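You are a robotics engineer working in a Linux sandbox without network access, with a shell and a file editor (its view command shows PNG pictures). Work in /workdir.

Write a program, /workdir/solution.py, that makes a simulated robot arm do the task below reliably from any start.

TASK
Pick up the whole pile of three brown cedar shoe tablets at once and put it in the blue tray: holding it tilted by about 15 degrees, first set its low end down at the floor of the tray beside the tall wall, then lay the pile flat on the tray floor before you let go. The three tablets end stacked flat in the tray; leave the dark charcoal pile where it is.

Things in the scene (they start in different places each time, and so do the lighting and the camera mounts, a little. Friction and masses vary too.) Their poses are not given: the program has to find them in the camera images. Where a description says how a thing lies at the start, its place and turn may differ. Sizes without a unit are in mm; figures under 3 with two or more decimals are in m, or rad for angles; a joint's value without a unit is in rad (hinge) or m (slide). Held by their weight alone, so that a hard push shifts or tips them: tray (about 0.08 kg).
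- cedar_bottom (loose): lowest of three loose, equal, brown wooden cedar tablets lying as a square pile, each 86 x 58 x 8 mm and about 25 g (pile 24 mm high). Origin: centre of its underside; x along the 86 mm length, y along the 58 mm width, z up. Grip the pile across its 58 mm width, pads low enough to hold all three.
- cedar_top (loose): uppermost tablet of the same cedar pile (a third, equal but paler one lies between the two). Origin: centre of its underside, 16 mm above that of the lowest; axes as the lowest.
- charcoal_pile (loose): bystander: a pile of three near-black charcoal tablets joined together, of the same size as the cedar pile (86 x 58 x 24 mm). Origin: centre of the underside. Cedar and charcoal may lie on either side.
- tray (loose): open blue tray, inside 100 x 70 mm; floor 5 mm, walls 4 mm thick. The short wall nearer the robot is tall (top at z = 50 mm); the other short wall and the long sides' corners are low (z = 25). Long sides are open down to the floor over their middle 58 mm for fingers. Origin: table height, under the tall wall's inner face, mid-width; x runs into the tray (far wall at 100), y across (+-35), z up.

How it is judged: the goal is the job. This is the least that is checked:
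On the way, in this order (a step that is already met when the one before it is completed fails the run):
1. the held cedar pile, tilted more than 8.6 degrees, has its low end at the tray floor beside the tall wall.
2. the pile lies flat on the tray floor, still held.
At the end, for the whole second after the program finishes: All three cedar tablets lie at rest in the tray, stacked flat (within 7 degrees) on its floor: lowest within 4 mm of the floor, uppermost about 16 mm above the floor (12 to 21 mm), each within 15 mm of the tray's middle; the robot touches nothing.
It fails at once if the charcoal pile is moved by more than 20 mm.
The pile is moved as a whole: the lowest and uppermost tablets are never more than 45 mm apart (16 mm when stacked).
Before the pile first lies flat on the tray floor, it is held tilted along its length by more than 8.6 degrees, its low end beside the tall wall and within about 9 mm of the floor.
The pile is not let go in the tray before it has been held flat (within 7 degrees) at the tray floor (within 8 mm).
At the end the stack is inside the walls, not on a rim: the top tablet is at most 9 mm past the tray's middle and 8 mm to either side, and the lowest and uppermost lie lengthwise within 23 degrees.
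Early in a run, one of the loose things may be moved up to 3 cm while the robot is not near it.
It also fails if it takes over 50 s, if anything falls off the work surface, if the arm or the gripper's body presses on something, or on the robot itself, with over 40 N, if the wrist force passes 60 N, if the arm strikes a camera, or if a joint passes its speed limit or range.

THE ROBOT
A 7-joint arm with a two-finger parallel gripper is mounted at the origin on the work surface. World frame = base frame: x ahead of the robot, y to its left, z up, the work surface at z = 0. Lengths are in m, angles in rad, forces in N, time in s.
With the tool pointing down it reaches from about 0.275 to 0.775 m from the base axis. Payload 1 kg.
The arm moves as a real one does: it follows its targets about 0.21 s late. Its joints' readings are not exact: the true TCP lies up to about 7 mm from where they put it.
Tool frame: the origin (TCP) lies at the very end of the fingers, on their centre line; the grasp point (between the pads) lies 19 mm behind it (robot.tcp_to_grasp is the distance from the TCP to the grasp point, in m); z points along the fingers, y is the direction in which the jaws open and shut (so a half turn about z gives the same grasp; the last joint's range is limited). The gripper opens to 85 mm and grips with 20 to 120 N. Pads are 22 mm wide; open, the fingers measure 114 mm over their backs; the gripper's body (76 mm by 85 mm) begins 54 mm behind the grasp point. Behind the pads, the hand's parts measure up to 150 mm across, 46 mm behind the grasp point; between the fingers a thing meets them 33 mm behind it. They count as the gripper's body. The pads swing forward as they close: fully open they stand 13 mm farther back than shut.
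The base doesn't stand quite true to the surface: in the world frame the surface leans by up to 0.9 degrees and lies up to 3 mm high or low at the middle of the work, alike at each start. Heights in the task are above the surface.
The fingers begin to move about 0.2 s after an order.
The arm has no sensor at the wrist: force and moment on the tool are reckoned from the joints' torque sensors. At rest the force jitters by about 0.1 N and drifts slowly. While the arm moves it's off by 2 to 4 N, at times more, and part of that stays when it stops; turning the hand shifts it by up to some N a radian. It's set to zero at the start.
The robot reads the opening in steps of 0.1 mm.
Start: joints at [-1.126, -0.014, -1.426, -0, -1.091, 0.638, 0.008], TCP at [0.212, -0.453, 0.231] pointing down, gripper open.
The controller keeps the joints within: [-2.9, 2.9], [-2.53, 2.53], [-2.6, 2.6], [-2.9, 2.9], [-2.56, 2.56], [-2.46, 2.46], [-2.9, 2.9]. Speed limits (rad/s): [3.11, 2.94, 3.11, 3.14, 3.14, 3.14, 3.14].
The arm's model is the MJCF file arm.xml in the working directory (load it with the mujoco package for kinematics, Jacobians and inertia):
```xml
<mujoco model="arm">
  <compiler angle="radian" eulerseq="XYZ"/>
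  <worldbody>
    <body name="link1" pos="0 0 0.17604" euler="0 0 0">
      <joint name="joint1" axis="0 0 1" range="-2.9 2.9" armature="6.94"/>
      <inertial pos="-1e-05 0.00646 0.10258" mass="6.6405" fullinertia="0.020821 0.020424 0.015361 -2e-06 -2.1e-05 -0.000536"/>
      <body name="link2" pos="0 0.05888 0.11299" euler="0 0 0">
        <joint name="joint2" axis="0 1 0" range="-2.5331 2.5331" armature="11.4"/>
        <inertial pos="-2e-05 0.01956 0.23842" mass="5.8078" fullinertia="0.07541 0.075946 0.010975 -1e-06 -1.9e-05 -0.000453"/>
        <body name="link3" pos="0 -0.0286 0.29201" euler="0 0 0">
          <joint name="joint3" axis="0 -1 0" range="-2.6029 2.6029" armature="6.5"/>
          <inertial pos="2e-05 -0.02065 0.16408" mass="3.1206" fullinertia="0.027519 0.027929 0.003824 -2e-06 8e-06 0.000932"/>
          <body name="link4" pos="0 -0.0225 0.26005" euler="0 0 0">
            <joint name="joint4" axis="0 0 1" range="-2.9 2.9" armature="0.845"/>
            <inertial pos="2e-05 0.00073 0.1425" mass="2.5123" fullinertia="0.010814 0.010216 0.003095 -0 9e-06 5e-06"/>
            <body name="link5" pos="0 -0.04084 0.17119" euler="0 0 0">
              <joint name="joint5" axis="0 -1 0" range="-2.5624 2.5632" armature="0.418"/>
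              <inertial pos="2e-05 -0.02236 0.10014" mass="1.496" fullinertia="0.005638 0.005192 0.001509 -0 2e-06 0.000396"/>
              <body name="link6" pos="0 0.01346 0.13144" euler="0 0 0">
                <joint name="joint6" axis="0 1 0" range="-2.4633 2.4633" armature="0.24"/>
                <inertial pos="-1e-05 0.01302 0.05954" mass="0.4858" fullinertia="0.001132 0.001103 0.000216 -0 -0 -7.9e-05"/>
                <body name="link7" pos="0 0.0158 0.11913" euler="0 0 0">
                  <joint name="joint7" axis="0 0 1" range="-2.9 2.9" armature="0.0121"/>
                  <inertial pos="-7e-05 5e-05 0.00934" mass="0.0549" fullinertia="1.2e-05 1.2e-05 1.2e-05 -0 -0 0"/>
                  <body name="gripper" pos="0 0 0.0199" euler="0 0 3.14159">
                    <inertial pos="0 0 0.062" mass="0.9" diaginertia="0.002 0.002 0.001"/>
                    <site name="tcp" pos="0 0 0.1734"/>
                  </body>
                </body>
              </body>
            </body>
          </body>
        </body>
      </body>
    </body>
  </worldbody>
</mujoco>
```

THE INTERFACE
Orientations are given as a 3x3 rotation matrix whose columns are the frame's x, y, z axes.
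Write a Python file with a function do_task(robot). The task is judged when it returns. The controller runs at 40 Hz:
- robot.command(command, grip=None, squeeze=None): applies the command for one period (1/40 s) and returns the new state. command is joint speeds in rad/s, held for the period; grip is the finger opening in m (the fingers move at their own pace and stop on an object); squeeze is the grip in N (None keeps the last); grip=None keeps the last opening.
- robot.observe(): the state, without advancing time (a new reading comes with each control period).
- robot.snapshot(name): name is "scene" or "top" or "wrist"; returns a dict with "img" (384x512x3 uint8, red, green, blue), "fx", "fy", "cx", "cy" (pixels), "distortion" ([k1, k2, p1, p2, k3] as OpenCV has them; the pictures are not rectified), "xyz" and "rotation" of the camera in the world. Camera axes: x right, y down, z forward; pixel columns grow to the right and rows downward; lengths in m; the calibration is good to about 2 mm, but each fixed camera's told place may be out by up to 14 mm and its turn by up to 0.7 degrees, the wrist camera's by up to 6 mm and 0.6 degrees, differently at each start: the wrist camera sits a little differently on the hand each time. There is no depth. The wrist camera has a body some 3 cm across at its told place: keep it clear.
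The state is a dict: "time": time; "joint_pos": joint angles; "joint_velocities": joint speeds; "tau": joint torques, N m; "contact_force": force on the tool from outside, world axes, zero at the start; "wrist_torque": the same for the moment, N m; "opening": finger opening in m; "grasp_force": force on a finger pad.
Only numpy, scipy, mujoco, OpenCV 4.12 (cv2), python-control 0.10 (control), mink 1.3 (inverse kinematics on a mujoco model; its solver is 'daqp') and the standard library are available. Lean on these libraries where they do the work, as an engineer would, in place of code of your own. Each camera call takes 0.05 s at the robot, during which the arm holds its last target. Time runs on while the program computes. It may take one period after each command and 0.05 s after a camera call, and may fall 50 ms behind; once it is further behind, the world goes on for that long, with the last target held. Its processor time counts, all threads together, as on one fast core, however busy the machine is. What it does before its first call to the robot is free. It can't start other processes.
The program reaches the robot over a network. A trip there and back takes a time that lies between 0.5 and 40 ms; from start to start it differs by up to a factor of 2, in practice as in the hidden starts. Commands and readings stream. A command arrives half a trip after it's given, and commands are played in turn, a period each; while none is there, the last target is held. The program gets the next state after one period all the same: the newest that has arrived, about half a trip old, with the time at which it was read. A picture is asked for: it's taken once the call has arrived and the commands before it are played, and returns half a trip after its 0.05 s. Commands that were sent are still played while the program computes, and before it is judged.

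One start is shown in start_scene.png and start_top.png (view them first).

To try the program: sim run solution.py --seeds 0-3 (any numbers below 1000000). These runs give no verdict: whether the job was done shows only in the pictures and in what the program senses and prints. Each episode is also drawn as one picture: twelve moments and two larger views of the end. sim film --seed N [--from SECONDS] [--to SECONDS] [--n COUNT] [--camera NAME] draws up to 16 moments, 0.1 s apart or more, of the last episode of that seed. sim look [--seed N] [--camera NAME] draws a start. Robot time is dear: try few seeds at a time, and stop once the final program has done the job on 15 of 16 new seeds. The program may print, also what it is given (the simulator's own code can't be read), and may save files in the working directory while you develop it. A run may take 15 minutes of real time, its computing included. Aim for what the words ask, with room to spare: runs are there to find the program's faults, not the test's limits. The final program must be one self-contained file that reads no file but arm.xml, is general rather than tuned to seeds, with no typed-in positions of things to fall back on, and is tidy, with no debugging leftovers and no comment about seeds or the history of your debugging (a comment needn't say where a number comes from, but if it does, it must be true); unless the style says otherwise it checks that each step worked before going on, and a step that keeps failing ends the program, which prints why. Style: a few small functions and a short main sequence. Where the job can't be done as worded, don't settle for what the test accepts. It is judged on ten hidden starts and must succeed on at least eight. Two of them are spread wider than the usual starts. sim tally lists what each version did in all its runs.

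View /workdir/start_scene.png

View /workdir/start_top.png

```bash
cd /workdir; ls -la; cat arm.xml; sim --help; sim run --help; sim look --help; sim film --help; nproc
```

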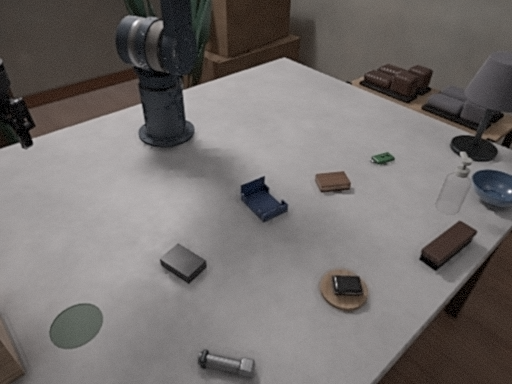

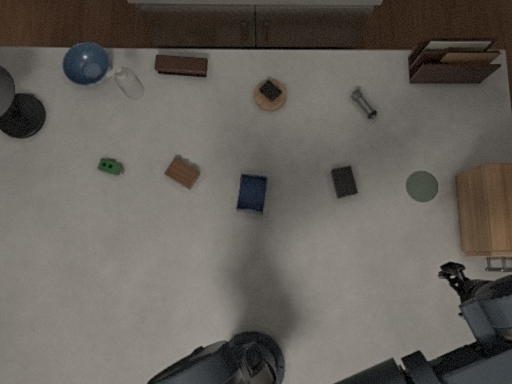

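```text
total 524
drwxr-xr-x  3 agent agent   4096 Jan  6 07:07 .
drwxr-xr-x 23 root  root    4096 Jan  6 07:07 ..
-rw-r--r--  1 agent agent   2422 Jan  1  1970 arm.xml
drwxr-xr-x  2 agent agent   4096 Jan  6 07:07 pics
-rw-r--r--  1 agent agent 266191 Jan  1  1970 start_scene.png
-rw-r--r--  1 agent agent 253518 Jan  1  1970 start_top.png
<mujoco model="arm">
  <compiler angle="radian" eulerseq="XYZ"/>
  <worldbody>
    <body name="link1" pos="0 0 0.17604" euler="0 0 0">
      <joint name="joint1" axis="0 0 1" range="-2.9 2.9" armature="6.94"/>
      <inertial pos="-1e-05 0.00646 0.10258" mass="6.6405" fullinertia="0.020821 0.020424 0.015361 -2e-06 -2.1e-05 -0.000536"/>
      <body name="link2" pos="0 0.05888 0.11299" euler="0 0 0">
        <joint name="joint2" axis="0 1 0" range="-2.5331 2.5331" armature="11.4"/>
        <inertial pos="-2e-05 0.01956 0.23842" mass="5.8078" fullinertia="0.07541 0.075946 0.010975 -1e-06 -1.9e-05 -0.000453"/>
        <body name="link3" pos="0 -0.0286 0.29201" euler="0 0 0">
          <joint name="joint3" axis="0 -1 0" range="-2.6029 2.6029" armature="6.5"/>
          <inertial pos="2e-05 -0.02065 0.16408" mass="3.1206" fullinertia="0.027519 0.027929 0.003824 -2e-06 8e-06 0.000932"/>
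          <body name="link4" pos="0 -0.0225 0.26005" euler="0 0 0">
            <joint name="joint4" axis="0 0 1" range="-2.9 2.9" armature="0.845"/>
            <inertial pos="2e-05 0.00073 0.1425" mass="2.5123" fullinertia="0.010814 0.010216 0.003095 -0 9e-06 5e-06"/>
            <body name="link5" pos="0 -0.04084 0.17119" euler="0 0 0">
              <joint name="joint5" axis="0 -1 0" range="-2.5624 2.5632" armature="0.418"/>
              <inertial pos="2e-05 -0.02236 0.10014" mass="1.496" fullinertia="0.005638 0.005192 0.001509 -0 2e-06 0.000396"/>
              <body name="link6" pos="0 0.01346 0.13144" euler="0 0 0">
                <joint name="joint6" axis="0 1 0" range="-2.4633 2.4633" armature="0.24"/>
                <inertial pos="-1e-05 0.01302 0.05954" mass="0.4858" fullinertia="0.001132 0.001103 0.000216 -0 -0 -7.9e-05"/>
                <body name="link7" pos="0 0.0158 0.11913" euler="0 0 0">
                  <joint name="joint7" axis="0 0 1" range="-2.9 2.9" armature="0.0121"/>
                  <inertial pos="-7e-05 5e-05 0.00934" mass="0.0549" fullinertia="1.2e-05 1.2e-05 1.2e-05 -0 -0 0"/>
                  <body name="gripper" pos="0 0 0.0199" euler="0 0 3.14159">
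                    <inertial pos="0 0 0.062" mass="0.9" diaginertia="0.002 0.002 0.001"/>
                    <site name="tcp" pos="0 0 0.1734"/>
                  </body>
                </body>
              </body>
            </body>
          </body>
        </body>
      </body>
    </body>
  </worldbody>
</mujoco>usage: sim [-h] {run,look,film,tally} ...

positional arguments:
  {run,look,film,tally}

options:
  -h, --help            show this help message and exit
usage: sim run [-h] [--seeds SEEDS] [--film] program

positional arguments:
  program

options:
  -h, --help     show this help message and exit
  --seeds SEEDS
  --film
usage: sim look [-h] [--seed SEED] [--camera CAMERA]

options:
  -h, --help       show this help message and exit
  --seed SEED
  --camera CAMERA
usage: sim film [-h] [--seed SEED] [--from START] [--to STOP] [--n N]
                [--camera CAMERA]

options:
  -h, --help       show this help message and exit
  --seed SEED
  --from START
  --to STOP
  --n N
  --camera CAMERA
4
```

```bash
cd /workdir; for s in 0 1 2 3 4 5 6 7; do sim look --seed $s --camera top; done; sim look --seed 0 --camera wrist; sim look --seed 1; ls pics; sim tally
```

```text
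picture: /workdir/pics/look_1.png
picture: /workdir/pics/look_2.png
picture: /workdir/pics/look_3.png
picture: /workdir/pics/look_4.png
picture: /workdir/pics/look_5.png
picture: /workdir/pics/look_6.png
picture: /workdir/pics/look_7.png
picture: /workdir/pics/look_8.png
picture: /workdir/pics/look_9.png
picture: /workdir/pics/look_10.png
look_1.png
look_10.png
look_2.png
look_3.png
look_4.png
look_5.png
look_6.png
look_7.png
look_8.png
look_9.png
no runs yet
```

```bash
cd /workdir; python -c "
import cv2,numpy as np
I=[cv2.imread(f'pics/look_{i}.png') for i in range(1,11)]
print([i.shape for i in I])
I=[cv2.resize(i,(512,384)) for i in I[:9]]
cv2.imwrite('m.png',np.vstack([np.hstack(I[k:k+3]) for k in (0,3,6)]))"
```

View /workdir/m.png

View /workdir/pics/look_10.png

```text
[(384, 512, 3), (384, 512, 3), (384, 512, 3), (384, 512, 3), (384, 512, 3), (384, 512, 3), (384, 512, 3), (384, 512, 3), (384, 512, 3), (384, 512, 3)]
```

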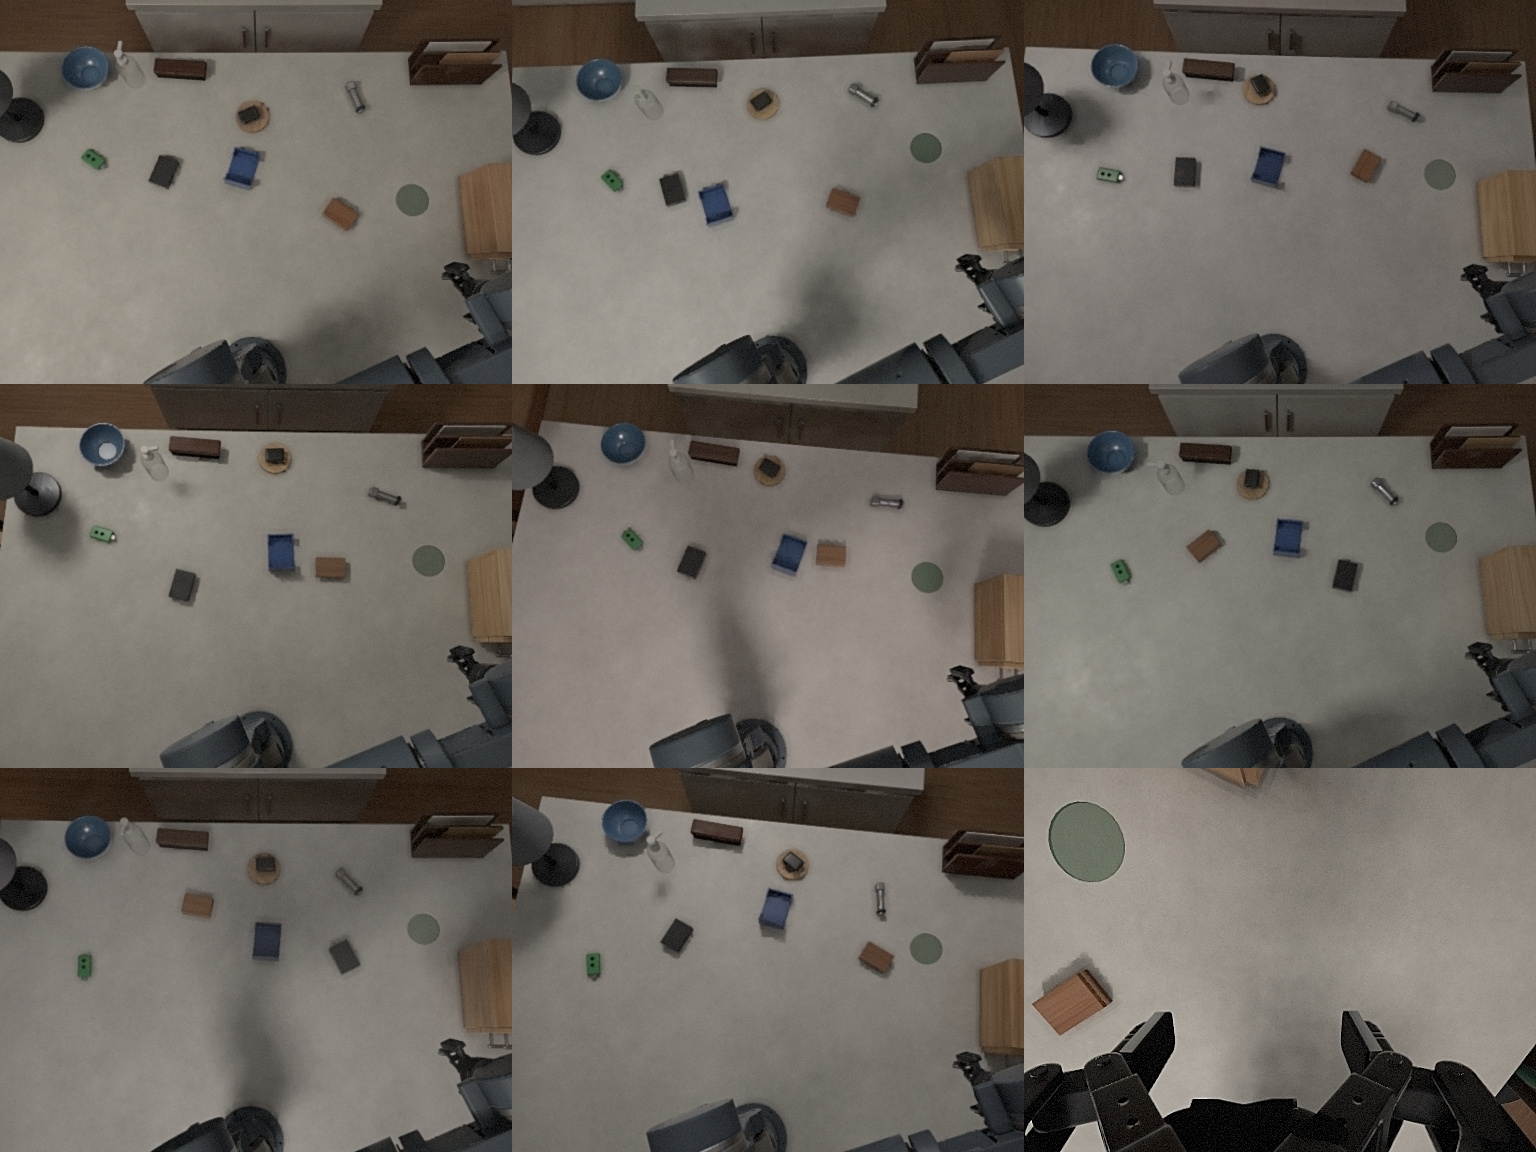

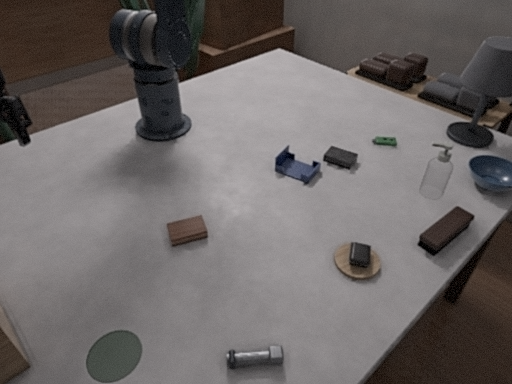

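```bash
cd /workdir; mkdir -p dev; cat > dev/p0.py <<'E'
import numpy as np, mujoco, pickle
def do_task(robot):
    m=mujoco.MjModel.from_xml_path('arm.xml'); d=mujoco.MjData(m)
    s=robot.observe(); print(s, robot.tcp_to_grasp)
    d.qpos[:]=s['joint_pos']; mujoco.mj_forward(m,d)
    p=d.site_xpos[0]; R=d.site_xmat[0].reshape(3,3); print(p,R)
    out={}
    for n in ('top','scene','wrist'):
        c=robot.snapshot(n); out[n]=c
        print(n,{k:v for k,v in c.items() if k!='img'})
    print(R.T@(c['xyz']-p), R.T@np.array(c['rotation']))
    pickle.dump(out,open('dev/p0.pkl','wb'))
E
sim run dev/p0.py --seeds 0-1
```

```text
seed 0: ran (1.45 s)
  peaks (forces smoothed over 0.04 s; joint_speed as a share of its limit): {'wrist_N': 0.02, 'joint_speed': 0.0}
  printed:
    {'time': 0.0, 'joint_pos': array([-1.12639895e+00, -1.37473458e-02, -1.42676976e+00,  5.87365456e-05,
           -1.09149347e+00,  6.38394506e-01,  7.60552942e-03]), 'joint_velocities': array([-2.13446730e-03, -8.82961334e-04, -1.85428527e-03, -4.47452780e-05,
            5.82348078e-04,  3.04667738e-03,  2.62956951e-04]), 'tau': array([-2.61618569e-01, -3.56107446e+01,  2.89902782e+01, -1.32832294e+00,
            1.98512062e+00, -1.24858068e-02,  2.34816972e-02]), 'contact_force': array([0., 0., 0.]), 'wrist_torque': array([-0.00193676, -0.00125277, -0.0029132 ]), 'grasp_force': 0.0, 'opening': 0.08536200000000001} 0.0187
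    [ 0.21139587 -0.45273719  0.23068203] [[ 4.23045160e-01 -9.06108453e-01 -5.14149583e-04]
     [-9.06107640e-01 -4.23045470e-01  1.21467349e-03]
     [-1.31813457e-03 -4.79868779e-05 -9.99999130e-01]]
    top {'fx': 400.04949628281753, 'fy': 400.04949628281753, 'cx': 263.62304151012177, 'cy': 190.8562642677349, 'distortion': array([0.02711039, 0.        , 0.        , 0.        , 0.        ]), 'xyz': array([ 0.27271807, -0.03339294,  1.16739625]), 'rotation': array([[-1.29717347e-02, -9.79916699e-01,  1.98984918e-01],
           [-9.99914259e-01,  1.30687830e-02, -8.25709799e-04],
           [-1.79136388e-03, -1.98978567e-01, -9.80002204e-01]])}
    scene {'fx': 389.9005297789401, 'fy': 389.9005297789401, 'cx': 259.3434236318352, 'cy': 187.53192820305526, 'distortion': array([0.01156081, 0.        , 0.        , 0.        , 0.        ]), 'xyz': array([ 1.04191188, -0.52839692,  0.72759752]), 'rotation': array([[ 0.66585415,  0.50358672, -0.55048948],
           [ 0.74599908, -0.43838944,  0.50129838],
           [ 0.01111844, -0.74445625, -0.66757866]])}
    wrist {'fx': 280.8233344775047, 'fy': 280.8233344775047, 'cx': 253.80858437222602, 'cy': 190.2208834881077, 'distortion': array([-0.03712008,  0.        ,  0.        ,  0.        ,  0.        ]), 'xyz': array([ 0.23065783, -0.52061582,  0.37285992]), 'rotation': array([[-9.06457305e-01, -4.05912862e-01, -1.16489927e-01],
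           [-4.22297344e-01,  8.71501975e-01,  2.49297533e-01],
           [ 3.28125891e-04,  2.75170957e-01, -9.61395255e-01]])}
    [ 0.06946662  0.01125549 -0.14227012] [[-8.25958434e-04 -9.61756782e-01 -2.73903651e-01]
     [ 9.99999589e-01 -8.97091950e-04  1.34449367e-04]
     [-3.75024351e-04 -2.73903427e-01  9.61757127e-01]]
seed 1: ran (1.46 s)
  peaks (forces smoothed over 0.04 s; joint_speed as a share of its limit): {'wrist_N': 0.02, 'joint_speed': 0.0}
  printed:
    {'time': 0.0, 'joint_pos': array([-1.12639543e+00, -1.37441242e-02, -1.42677466e+00,  5.52375144e-05,
           -1.09149247e+00,  6.38403804e-01,  7.59858131e-03]), 'joint_velocities': array([-1.82043623e-03, -8.54348448e-05,  2.24285999e-03,  1.81304715e-03,
            8.51914468e-04,  1.41661094e-03,  8.78201064e-04]), 'tau': array([-2.58197414e-01, -3.55852880e+01,  2.90025161e+01, -1.29801966e+00,
            2.00779707e+00, -2.70867185e-03,  2.30831146e-02]), 'contact_force': array([0., 0., 0.]), 'wrist_torque': array([ 0.00287477, -0.00657735,  0.00194598]), 'grasp_force': 0.0, 'opening': 0.08536200000000001} 0.0187
    [ 0.21139422 -0.45273311  0.23067807] [[ 4.23054130e-01 -9.06104259e-01 -5.24336197e-04]
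     [-9.06103428e-01 -4.23054453e-01  1.22801938e-03]
     [-1.33453635e-03 -4.44158441e-05 -9.99999109e-01]]
    top {'fx': 400.04949628281753, 'fy': 400.04949628281753, 'cx': 263.62304151012177, 'cy': 190.8562642677349, 'distortion': array([0.02711039, 0.        , 0.        , 0.        , 0.        ]), 'xyz': array([ 0.24520174, -0.0198407 ,  1.18192291]), 'rotation': array([[-0.04117346, -0.97732225,  0.20771607],
           [-0.99899753,  0.04392325,  0.00864151],
           [-0.01756911, -0.20715204, -0.97815099]])}
    scene {'fx': 389.9005297789401, 'fy': 389.9005297789401, 'cx': 259.3434236318352, 'cy': 187.53192820305526, 'distortion': array([0.01156081, 0.        , 0.        , 0.        , 0.        ]), 'xyz': array([ 1.04853187, -0.54734737,  0.68156012]), 'rotation': array([[ 0.67931765,  0.48031681, -0.55481825],
           [ 0.73361241, -0.42548025,  0.5298862 ],
           [ 0.01844904, -0.7669826 , -0.64140262]])}
    wrist {'fx': 280.8233344775047, 'fy': 280.8233344775047, 'cx': 253.80858437222602, 'cy': 190.2208834881077, 'distortion': array([-0.03712008,  0.        ,  0.        ,  0.        ,  0.        ]), 'xyz': array([ 0.23065974, -0.5206154 ,  0.37286835]), 'rotation': array([[-9.06457305e-01, -4.05912862e-01, -1.16489927e-01],
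           [-4.22297344e-01,  8.71501975e-01,  2.49297533e-01],
           [ 3.28125891e-04,  2.75170957e-01, -9.61395255e-01]])}
    [ 0.06946897  0.01125502 -0.14228361] [[-8.35873101e-04 -9.61761266e-01 -2.73887877e-01]
     [ 9.99999582e-01 -9.05639896e-04  1.28288340e-04]
     [-3.71426545e-04 -2.73887655e-01  9.61761620e-01]]
2 run
```

```bash
cd /workdir; cat > dev/base.py <<'E'
import cv2, mink, mujoco, pickle
import numpy as np
from scipy.spatial.transform import Rotation
DT=1/40
DOWN=np.diag([1.,-1.,-1.])
def frame(xyz=(0,0,0), yaw=0., pitch=0., roll=0.):
    T=np.eye(4); T[:3,:3]=Rotation.from_euler('ZYX',[yaw,pitch,roll]).as_matrix(); T[:3,3]=xyz; return T
class Arm:
    def __init__(s,robot):
        s.robot=robot
        s.model=mujoco.MjModel.from_xml_path('arm.xml')
        s.cfg=mink.Configuration(s.model); s.meas=mink.Configuration(s.model)
        s.task=mink.FrameTask('tcp','site',1.,0.3,lm_damping=1e-3)
        s.post=mink.PostureTask(s.model,cost=[0,0,0,3e-3,3e-3,0,0],gain=0.02)
        s.lim=[mink.ConfigurationLimit(s.model),mink.VelocityLimit(s.model,{f'joint{i}':2. for i in range(1,8)})]
        s.state=robot.observe(); s.cfg.update(s.state['joint_pos']); s.post.set_target(s.cfg.q)
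        s.log=[]
    def target(s): return s.cfg.get_transform_frame_to_world('tcp','site').as_matrix()
    def tcp(s):
        s.meas.update(s.state['joint_pos']); return s.meas.get_transform_frame_to_world('tcp','site').as_matrix()
    def step(s,T,**k):
        s.task.set_target(mink.SE3.from_matrix(T))
        v=mink.solve_ik(s.cfg,[s.task,s.post],DT,'daqp',damping=1e-6,limits=s.lim)
        s.cfg.integrate_inplace(v,DT); s.state=s.robot.command(v,**k)
        s.log.append((s.state,s.cfg.q,s.target(),s.tcp()))
    def wait(s,t,**k):
        for _ in range(round(t/DT)):
            s.state=s.robot.command(np.zeros(7),**k); s.log.append((s.state,s.cfg.q,s.target(),s.tcp()))
    def move(s,T,speed=0.3):
        A=s.target(); r=Rotation.from_matrix(T[:3,:3]@A[:3,:3].T).as_rotvec(); d=T[:3,3]-A[:3,3]
        n=int(max(0.5,np.linalg.norm(d)/speed,np.linalg.norm(r)/0.9)/DT)
        for u in np.linspace(0,1,n+1)[1:]:
            u=u**3*(10-15*u+6*u*u); B=np.eye(4); B[:3,3]=A[:3,3]+u*d; B[:3,:3]=Rotation.from_rotvec(u*r).as_matrix()@A[:3,:3]; s.step(B)
def hand(xyz,yaw): return frame(xyz,yaw,0,np.pi)
def on_plane(c,uv,z):
    K=np.array([[c['fx'],0,c['cx']],[0,c['fy'],c['cy']],[0,0,1]])
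    n=cv2.undistortPoints(np.float64(uv).reshape(-1,1,2),K,c['distortion']).reshape(-1,2)
    r=np.c_[n,np.ones(len(n))]@c['rotation'].T
    return c['xyz']+r*((z-c['xyz'][2])/r[:,2:])
def masks(img):
    f=cv2.GaussianBlur(img,(0,0),1).astype(np.float32)+4
    f/=np.median(f.reshape(-1,3),0)
    return np.log(f[...,0]/f[...,2])
def blobs(c,sign):
    m=(sign*masks(c['img'])>0.3).astype(np.uint8); out=[]
    for k in cv2.findContours(m,cv2.RETR_LIST,cv2.CHAIN_APPROX_NONE)[0]:
        if len(k)<30: continue
        P=on_plane(c,k,0.02)[:,:2].astype(np.float32)
        (x,y),(a,b),t=cv2.minAreaRect(P)
        if a<b: a,b,t=b,a,t+90
        out.append((x,y,a,b,(np.radians(t)+np.pi/2)%np.pi-np.pi/2,cv2.contourArea(P)/(a*b+1e-9)))
    return out
E
cat dev/base.py > dev/p1.py; cat >> dev/p1.py <<'E'
def do_task(robot):
    a=Arm(robot); pics={}
    c=pics['top']=robot.snapshot('top'); pics['w0']=robot.snapshot('wrist')
    B=blobs(c,-1); C=blobs(c,1); print(np.round(B,3),np.round(C,3))
    t=min(B,key=lambda b:abs(b[2]-.11)+abs(b[3]-.08)+.1*(1-b[5])); p=min(C,key=lambda b:abs(b[2]-.088)+abs(b[3]-.06)+.1*(1-b[5]))
    def snap(n):
        a.wait(.6); pics[n]=robot.snapshot('wrist'); pics[n]['tcp']=a.tcp(); print(n,a.state['time'],np.round(a.tcp()[:3,3]-a.target()[:3,3],5),a.state['joint_pos'].round(2),a.state['contact_force'].round(1))
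    a.move(hand([t[0],t[1],.12],t[4])@frame([-.03,0,0])); snap('t1')
    a.move(hand([t[0],t[1],.09],t[4])@frame([-.07,0,0])); snap('t2')
    az=np.arctan2(p[1],p[0]); y=az+(p[4]-az+np.pi/2)%np.pi-np.pi/2
    a.move(hand([p[0],p[1],.12],y)@frame([-.03,0,0])); snap('p1')
    a.move(hand([p[0],p[1],.06],y)@frame([-.02,0,0])); snap('p2')
    T=a.target()
    for i in range(80): a.step(T@frame([0,0,i*DT*.006]))
    a.wait(.5)
    pickle.dump((pics,a.log),open(f'dev/p1_{int(c["xyz"][0]*1e4)}.pkl','wb'))
E
sim run dev/p1.py --seeds 0-1; ls dev
```

```text
seed 0: ran (10.88 s)
  peaks (forces smoothed over 0.04 s; joint_speed as a share of its limit): {'wrist_N': 1.27, 'joint_speed': 0.6}
  printed:
    [[ 0.58   0.027  0.107  0.077 -0.292  0.908]
     [ 0.904  0.514  0.142  0.131  1.566  0.781]] [[ 0.436 -0.256  0.085  0.06   0.956  0.899]
     [ 0.444 -0.67   0.287  0.145 -0.132  0.836]
     [ 0.731 -0.017  0.083  0.045 -0.353  0.4  ]
     [ 0.898  0.221  0.157  0.056  1.476  0.879]
     [ 0.958 -0.644  0.219  0.049 -1.561  0.809]
     [ 0.979 -0.581  0.488  0.286  1.544  0.744]
     [ 1.05   0.553  0.488  0.175  1.566  0.839]]
    t1 2.7 [ 0.00022 -0.00022  0.00075] [ 0.07  0.22 -1.4   0.   -1.07  0.45  0.36] [-5.7 -1.3 -1. ]
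    t2 3.85 [1.05e-03 1.00e-05 7.00e-04] [ 0.1   0.14 -1.56  0.   -1.08  0.37  0.39] [-6.2 -1.3 -0.6]
    p1 5.875 [0.00029 0.00034 0.00053] [-0.58  0.07 -1.57 -0.   -1.08  0.42 -1.54] [-7.7 -8.  -0.8]
    p2 7.0333 [ 0.00084 -0.00049  0.00137] [-0.56  0.14 -1.62  0.   -1.08  0.31 -1.52] [-8.7 -8.4 -1. ]
seed 1: ran (12.18 s)
  peaks (forces smoothed over 0.04 s; joint_speed as a share of its limit): {'wrist_N': 1.24, 'joint_speed': 0.49}
  printed:
    [[ 0.462  0.17   0.104  0.075  0.274  0.913]
     [ 0.878  0.533  0.132  0.131 -1.537  0.784]] [[ 0.451 -0.206  0.081  0.057  1.176  0.896]
     [ 0.432 -0.647  0.283  0.151 -0.164  0.811]
     [ 0.752  0.013  0.077  0.044 -1.021  0.375]
     [ 0.88   0.243  0.147  0.031  1.524  0.738]
     [ 0.973  0.046  0.05   0.013 -0.029  0.667]
     [ 1.041  0.581  0.492  0.215  1.569  0.834]
     [ 0.915 -0.549  0.5    0.416  1.414  0.433]]
    t1 2.9 [ 0.00027 -0.0001   0.00066] [ 0.37 -0.08 -1.71  0.   -1.08  0.43  0.09] [ 0.6  6.9 -0.7]
    t2 4.0583 [0.00097 0.00037 0.00069] [ 0.38 -0.18 -1.87  0.   -1.08  0.37  0.1 ] [ 1.2  7.1 -0.3]
    p1 7.1833 [ 3.7e-04 -1.0e-05  5.8e-04] [-0.36  0.04 -1.6   0.   -1.08  0.42  1.61] [-2.8  0.1 -0. ]
    p2 8.3333 [ 0.00097 -0.00028  0.00136] [-0.38  0.11 -1.65  0.   -1.07  0.31  1.59] [-2.7 -0.4  0.9]
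seed 0 drawn, picture: /workdir/pics/film_4_0.png
seed 1 drawn, picture: /workdir/pics/film_4_1.png
2 run
base.py
p0.pkl
p0.py
p1.py
p1_2452.pkl
p1_2727.pkl
```

```bash
cd /workdir; python -c "
import cv2,numpy as np,pickle
R=[]
for f in ('2727','2452'):
    p,log=pickle.load(open(f'dev/p1_{f}.pkl','rb'))
    R.append(np.vstack([cv2.resize(p[k]['img'][...,::-1],None,fx=1.5,fy=1.5,interpolation=cv2.INTER_CUBIC) for k in ('t1','p1','p2')]))
    if f=='2727':
      for s,q,T,M in log[-135::3]: print(round(s['time'],2),s['contact_force'].round(1),((M-T)[:3,3]*1e3).round(2),(s['joint_pos']-q).round(4))
cv2.imwrite('m.png',np.hstack(R))"
```

View /workdir/m.png

```text
6.18 [-8.  -8.1 -0.2] [-1.93 -4.53 28.61] [-0.0094 -0.0301  0.0284 -0.0003 -0.0034  0.0534 -0.0097]
6.26 [-7.9 -9.   0.1] [-0.57 -8.34 38.84] [-0.0142 -0.0422  0.0373 -0.0003 -0.0041  0.0656 -0.0126]
6.33 [-7.2 -8.7 -0.2] [-0.59 -8.5  37.13] [-0.0145 -0.0428  0.0332 -0.0003 -0.0037  0.0627 -0.0119]
6.41 [-8.4 -9.  -0.6] [-1.35 -5.91 25.54] [-0.0111 -0.0307  0.0217 -0.0002 -0.0024  0.0463 -0.009 ]
6.48 [-8.  -8.7 -0.6] [-1.69 -3.26 13.17] [-0.007  -0.0156  0.0114 -0.0003 -0.0012  0.0271 -0.0054]
6.56 [-9.  -8.3 -1.4] [-1.61 -1.53  5.78] [-0.0041 -0.0062  0.0057 -0.0003 -0.0006  0.0148 -0.0031]
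6.63 [-8.4 -8.1 -0.4] [-0.79 -0.99  2.92] [-0.0023 -0.0025  0.0036 -0.0002 -0.0002  0.0078 -0.0018]
6.71 [-7.7 -7.4 -0.7] [ 0.25 -1.08  2.39] [-0.0013 -0.0018  0.0032 -0.0002  0.      0.0041 -0.001 ]
6.78 [-8.9 -8.  -0.6] [ 0.83 -1.16  2.29] [-0.0008 -0.0018  0.0029 -0.0003  0.0001  0.0021 -0.0006]
6.86 [-9.  -7.7 -1. ] [ 0.94 -1.04  2.04] [-0.0006 -0.0018  0.0024 -0.0002  0.0001  0.0012 -0.0004]
6.93 [-8.7 -7.6 -0.3] [ 0.98 -0.69  1.75] [-0.0004 -0.0018  0.0018  0.0003  0.0001  0.0006 -0.0002]
7.01 [-9.  -8.1 -0.7] [ 0.89 -0.54  1.5 ] [-0.0002 -0.0017  0.0014  0.0003  0.0001  0.0004 -0.0001]
7.13 [-9.  -7.7 -0.1] [ 0.68 -0.33  1.07] [-0.0001 -0.0012  0.0009  0.0003  0.0006  0.0008 -0.0001]
7.21 [-8.7 -7.6 -0.3] [ 0.64 -0.28  1.32] [-0.0001 -0.0018  0.0008  0.0003  0.0012  0.0021 -0.0001]
7.28 [-8.1 -7.8 -0.4] [ 0.75 -0.33  1.58] [-0.     -0.0023  0.0008  0.0003  0.0017  0.0028 -0.    ]
7.36 [-8.4 -8.4 -0.6] [ 0.91 -0.42  1.73] [-0.     -0.0025  0.0008  0.0003  0.0023  0.0032 -0.    ]
7.43 [-7.9 -9.  -0.8] [ 1.07 -0.52  1.8 ] [-0.     -0.0026  0.0009  0.0003  0.0028  0.0034 -0.    ]
7.51 [-7.4 -8.2 -0.6] [ 1.25 -0.63  1.82] [-0.     -0.0026  0.0009  0.0003  0.0033  0.0035 -0.    ]
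7.58 [-7.1 -8.1 -0.7] [ 1.44 -0.75  1.85] [-0.     -0.0025  0.0009  0.0003  0.0037  0.0035 -0.    ]
7.66 [-6.9 -7.9 -0.7] [ 1.6  -0.84  1.88] [-0.     -0.0025  0.001   0.0003  0.0041  0.0034 -0.    ]
7.73 [-7.2 -7.5 -1.2] [ 1.3  -0.66  1.87] [-0.     -0.0025  0.001   0.0003  0.0032  0.0034 -0.    ]
7.81 [-7.  -7.7 -0.9] [ 1.09 -0.52  1.87] [ 0.     -0.0025  0.0011  0.0003  0.0025  0.0034 -0.    ]
7.88 [-7.2 -8.  -0.2] [ 0.98 -0.45  1.88] [-0.     -0.0025  0.0012  0.0003  0.0021  0.0033 -0.    ]
7.96 [-7.5 -8.4 -0.5] [ 0.9  -0.41  1.9 ] [-0.     -0.0025  0.0012  0.0003  0.0018  0.0033 -0.    ]
8.03 [-7.3 -8.1 -0.2] [ 0.7  -0.28  1.75] [-0.     -0.0025  0.0009  0.0003  0.0015  0.0032 -0.    ]
8.11 [-7.  -7.8 -0.2] [ 0.51 -0.16  1.62] [-0.     -0.0025  0.0007  0.0003  0.0013  0.0032 -0.    ]
8.18 [-7.4 -8.2 -0.1] [ 0.49 -0.15  1.62] [-0.     -0.0025  0.0007  0.0003  0.0012  0.0031 -0.    ]
8.26 [-7.9 -8.5  0.1] [ 0.52 -0.16  1.67] [-0.     -0.0025  0.0008  0.0003  0.0011  0.0031 -0.    ]
8.33 [-8.2 -8.9  1. ] [ 0.54 -0.18  1.71] [-0.     -0.0025  0.0009  0.0003  0.001   0.0031 -0.    ]
8.41 [-8.6 -8.6  0.5] [ 0.57 -0.2   1.76] [-0.     -0.0025  0.0011  0.0003  0.0009  0.003  -0.    ]
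8.48 [-7.9 -8.9  0.4] [ 0.61 -0.22  1.81] [-0.     -0.0025  0.0012  0.0003  0.0009  0.003  -0.    ]
8.56 [-8.1 -8.1  0.4] [ 0.66 -0.25  1.86] [-0.     -0.0024  0.0013  0.0003  0.0008  0.003  -0.    ]
8.63 [-8.3 -8.8 -0.2] [ 0.7  -0.28  1.9 ] [-0.     -0.0024  0.0014  0.0003  0.0008  0.0029 -0.    ]
8.71 [-8.3 -8.5  0. ] [ 0.59 -0.21  1.79] [-0.     -0.0024  0.0012  0.0003  0.0007  0.0029 -0.    ]
8.78 [-7.8 -8.6 -0.2] [ 0.44 -0.11  1.65] [-0.     -0.0024  0.0009  0.0003  0.0007  0.0029 -0.    ]
8.86 [-7.9 -8.3  0.1] [ 0.42 -0.11  1.63] [-0.     -0.0024  0.0009  0.0003  0.0006  0.0029 -0.    ]
8.93 [-8.3 -8.4 -0.1] [ 0.48 -0.14  1.68] [-0.     -0.0024  0.001   0.0003  0.0006  0.0028 -0.    ]
9.01 [-8.8 -9.1  0.1] [ 0.52 -0.17  1.73] [-0.     -0.0024  0.0011  0.0003  0.0006  0.0028 -0.    ]
9.08 [-9.2 -9.4 -0.1] [ 0.54 -0.17  1.74] [ 0.     -0.0024  0.0011  0.0003  0.0006  0.0028 -0.    ]
9.16 [-8.6 -8.8 -0.2] [ 0.54 -0.18  1.3 ] [ 0.     -0.0017  0.001   0.0003  0.0004  0.0017 -0.    ]
9.23 [-8.8 -9.   0.2] [ 0.51 -0.15  0.92] [ 0.     -0.001   0.0009  0.0003  0.0002  0.0009 -0.    ]
9.31 [-8.6 -9.   0.6] [ 0.49 -0.15  0.7 ] [-0.     -0.0007  0.0008  0.0003  0.0002  0.0005 -0.    ]
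9.38 [-8.2 -8.6  0.3] [ 0.51 -0.16  0.63] [ 0.     -0.0006  0.0008  0.0003  0.0001  0.0003 -0.    ]
9.46 [-8.4 -8.8  0.4] [ 0.53 -0.17  0.62] [-0.     -0.0005  0.0008  0.0003  0.0001  0.0001 -0.    ]
9.53 [-8.2 -8.9  0.2] [ 0.54 -0.18  0.62] [-0.     -0.0005  0.0008  0.0003  0.0001  0.0001 -0.    ]
```

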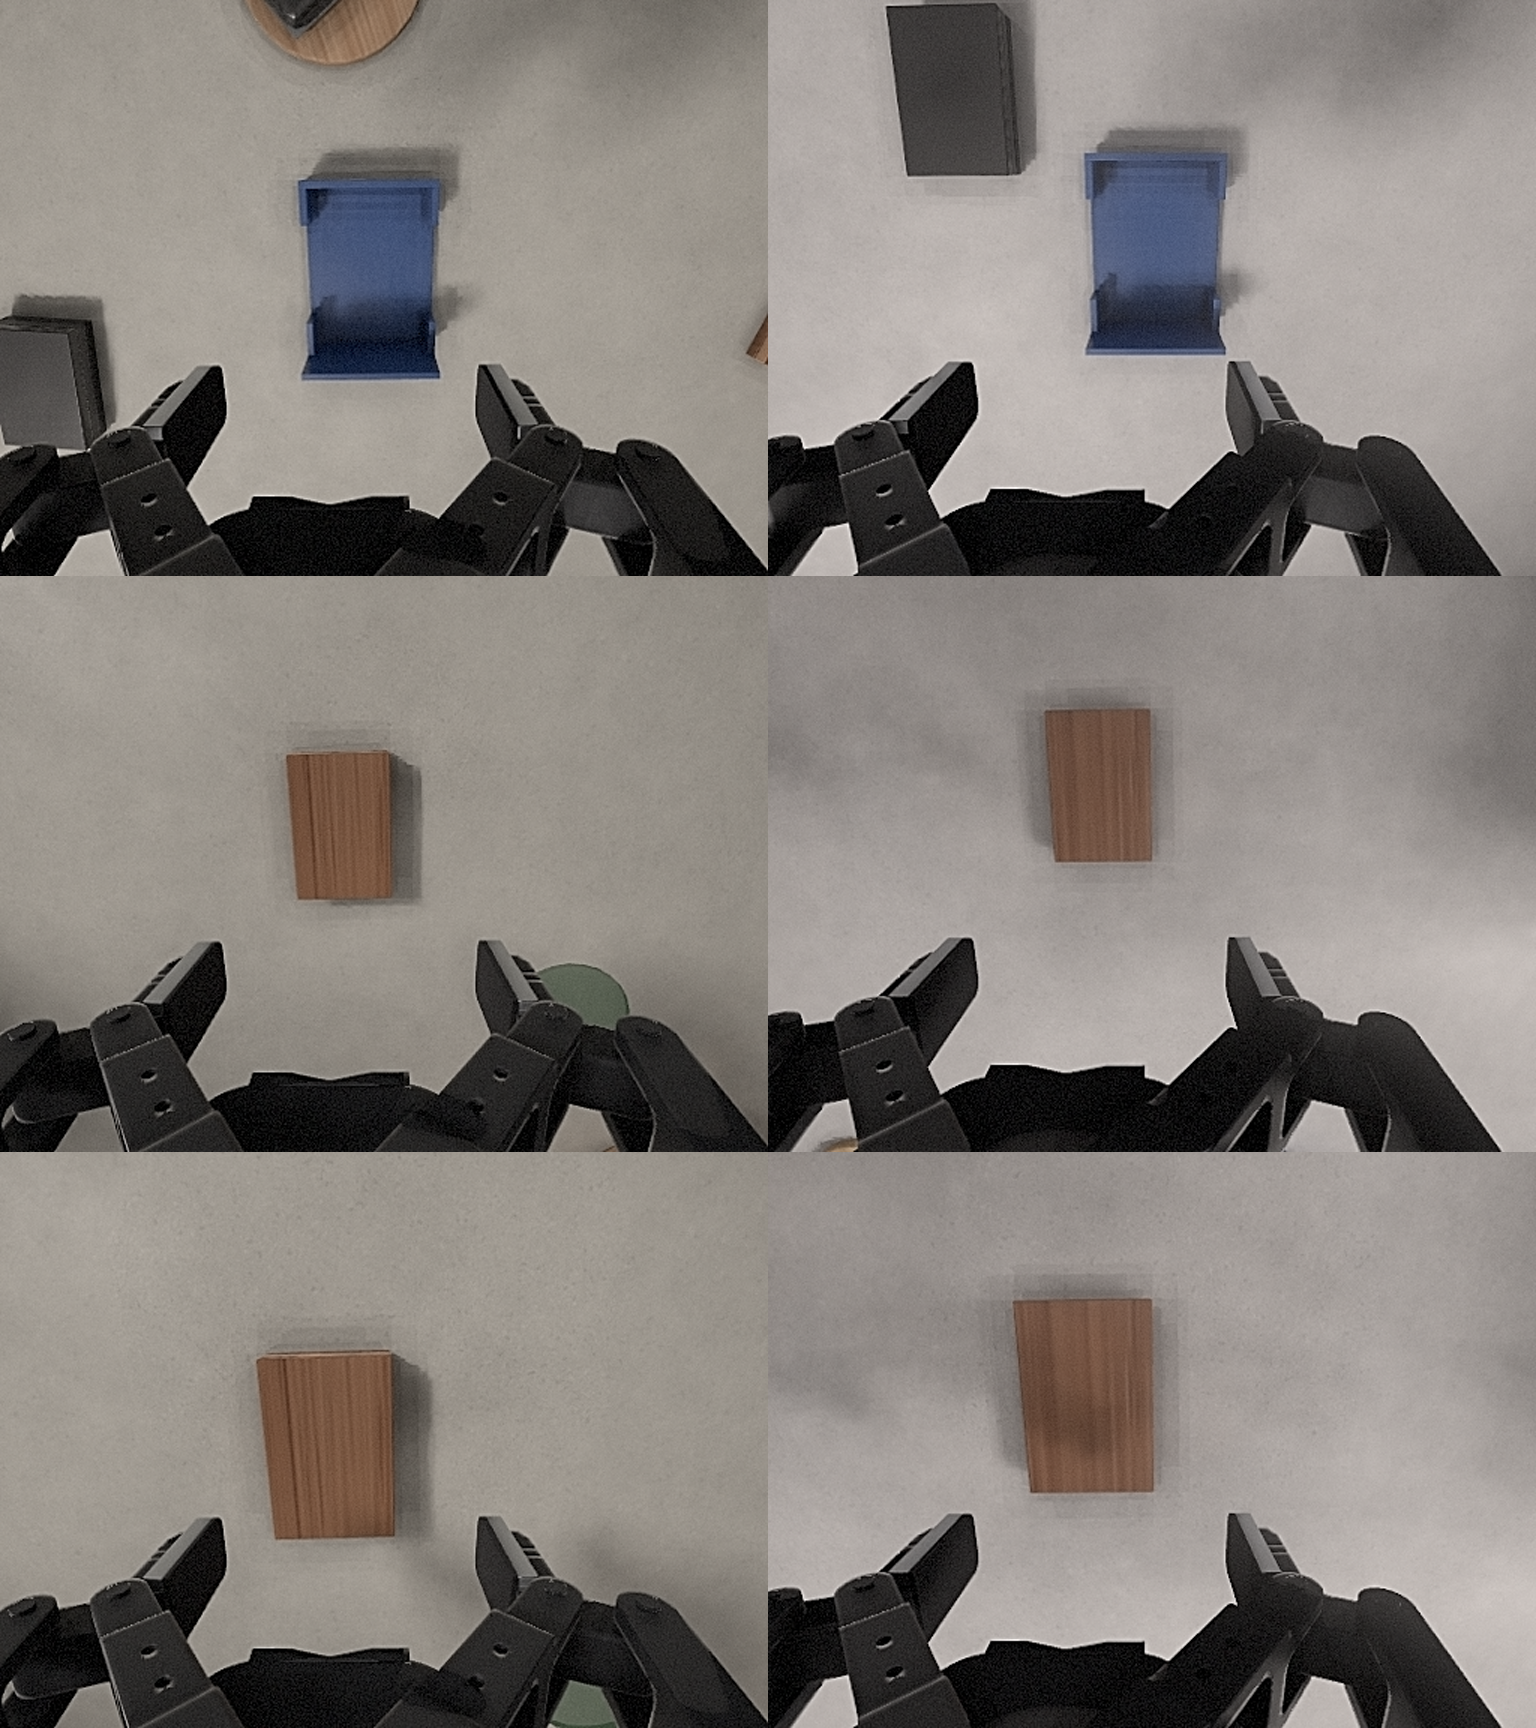

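```bash
cd /workdir; cat > dev/vis.py <<'E'
import itertools
from scipy.ndimage import map_coordinates
from scipy.optimize import least_squares
def box(x,y,z): return np.array(list(itertools.product(x,y,z)))/1000
PILE=[box((-43,43),(-29,29),(0,24))]
TRAY=[box((-4,104),(-39,39),(0,5)),box((-4,0),(-39,39),(0,50)),box((100,104),(-39,39),(0,25))]+[box(x,y,(0,25)) for x in((0,21),(79,100)) for y in((-39,-35),(35,39))]
def project(c,T,P):
    K=np.array([[c['fx'],0,c['cx']],[0,c['fy'],c['cy']],[0,0,1]])
    Q=(P@T[:3,:3].T+T[:3,3]-c['xyz'])@c['rotation']
    return cv2.projectPoints(Q,np.zeros(3),np.zeros(3),K,c['distortion'])[0][:,0]
def outline(c,T,boxes):
    P,N=[],[]; hulls=[]
    for b in boxes:
        uv=project(c,T,b); i=cv2.convexHull(np.float32(uv),returnPoints=False)[:,0]; hulls.append(np.float32(uv[i]))
        for j,k in zip(i,np.roll(i,-1)):
            d=uv[k]-uv[j]; L=np.linalg.norm(d)
            for s in np.arange(3,L-3,4)/L: P.append(b[j]+s*(b[k]-b[j])); N.append([d[1]/L,-d[0]/L])
    P,N=np.array(P),np.array(N); out=project(c,T,P)+1.5*N
    keep=[all(cv2.pointPolygonTest(h,tuple(o),False)<0 for h in hulls) for o in out]
    return P[keep],N[keep]
def fit(c,T0,boxes,sign,tilt=.01):
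    f=c['img'].astype(np.float32); f/=np.median(f[:200].reshape(-1,3),0)
    col=cv2.GaussianBlur(sign*(f[...,0]-f[...,2]),(0,0),.8)
    x=np.zeros(6); pose=lambda x:T0@frame(x[:3],*x[3:])
    for reach in (12,6,3):
        P,N=outline(c,pose(x),boxes); uv=project(c,pose(x),P)
        s=np.arange(-reach,reach+.1,.25); g=uv[:,None]+s[:,None]*N[:,None]
        prof=map_coordinates(col,[g[...,1],g[...,0]],order=1,cval=np.nan)
        drop=np.nan_to_num(prof[:,:-6]-prof[:,6:]); w=np.maximum(drop-.7*drop.max(1,keepdims=True),0)
        ok=drop.max(1)>.04
        e=uv[ok]+((w@s[3:-3])[ok]/w.sum(1)[ok])[:,None]*N[ok]
        res=lambda x:np.r_[((project(c,pose(x),P[ok])-e)*N[ok]).sum(1),x[4:]/tilt]
        r=least_squares(res,x,loss='soft_l1',f_scale=.5,x_scale=[1,1,1,20,20,20],max_nfev=10); x=r.x
    return pose(x),(np.abs(r.fun[:-2])<1).sum()/len(P),r.fun[:-2],e
E
cat dev/base.py dev/vis.py > dev/t.py; cat >> dev/t.py <<'E'
import time
ims=[]
for f in ('2727','2452'):
    p,log=pickle.load(open(f'dev/p1_{f}.pkl','rb'))
    for k in ('t1','t2','p1','p2'):
        c=p[k]; tr=k[0]=='t'; t0=time.process_time()
        b=min(blobs(c,-1 if tr else 1),key=lambda b:abs(b[2]-(.11 if tr else .088))+abs(b[3]-(.08 if tr else .06)))
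        T0=frame([b[0],b[1],0],b[4])@frame([-.045 if tr else 0,0,0])
        T,q,r,e=fit(c,T0,TRAY if tr else PILE,-1 if tr else 1)
        print(k,np.round(b,3),(T[:3,3]*1e3).round(1),Rotation.from_matrix(T[:3,:3]).as_euler('ZYX',True).round(2),round(q,2),r.std().round(2),round(time.process_time()-t0,3))
        im=cv2.resize(c['img'][...,::-1],None,fx=3,fy=3,interpolation=cv2.INTER_CUBIC)
        for u in e: cv2.circle(im,tuple(np.int32(u*3+1.5)),1,(0,0,255),-1)
        for u in project(c,T,outline(c,T,TRAY if tr else PILE)[0]): cv2.circle(im,tuple(np.int32(u*3+1.5)),1,(0,255,0),-1)
        m=np.int32(e.mean(0)*3); ims.append(im[max(m[1]-260,0):][:520,m[0]-190:m[0]+190])
cv2.imwrite('m.png',np.vstack([np.hstack(ims[:4]),np.hstack(ims[4:])]))
E
python dev/t.py
```

View /workdir/m.png

```text
t1 [ 0.55   0.031  0.124  0.085 -0.293  0.877] [509.3  43.4  -0.7] [-16.47  -0.15   0.21] 0.94 0.37 0.049
t2 [ 0.553  0.03   0.121  0.086 -0.292  0.867] [510.1  42.9  -0.7] [-16.43  -0.37   0.19] 0.96 0.38 0.042
p1 [ 0.421 -0.257  0.086  0.058  0.98   0.966] [ 421.1 -256.2   -2. ] [ 5.601e+01 -6.000e-02 -2.000e-02] 1.0 0.12 0.029
p2 [ 0.422 -0.257  0.087  0.059  0.981  0.97 ] [ 422.  -256.4   -1. ] [56.12 -0.   -0.17] 0.99 0.26 0.033
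t1 [0.454 0.152 0.12  0.082 0.272 0.883] [411.8 140.9  -2.2] [15.6  -1.34 -0.1 ] 0.93 0.32 0.037
t2 [0.456 0.152 0.116 0.085 0.273 0.848] [411.5 140.9  -1.8] [15.69 -0.07  0.04] 0.94 0.27 0.039
p1 [ 0.462 -0.225  0.084  0.056  1.175  0.971] [ 461.8 -224.8   -3.2] [ 6.798e+01 -2.000e-02  3.000e-02] 1.0 0.07 0.028
p2 [ 0.462 -0.225  0.085  0.057  1.186  0.975] [ 461.7 -225.1   -2.7] [ 6.798e+01 -1.200e-01  2.000e-02] 1.0 0.08 0.027
```

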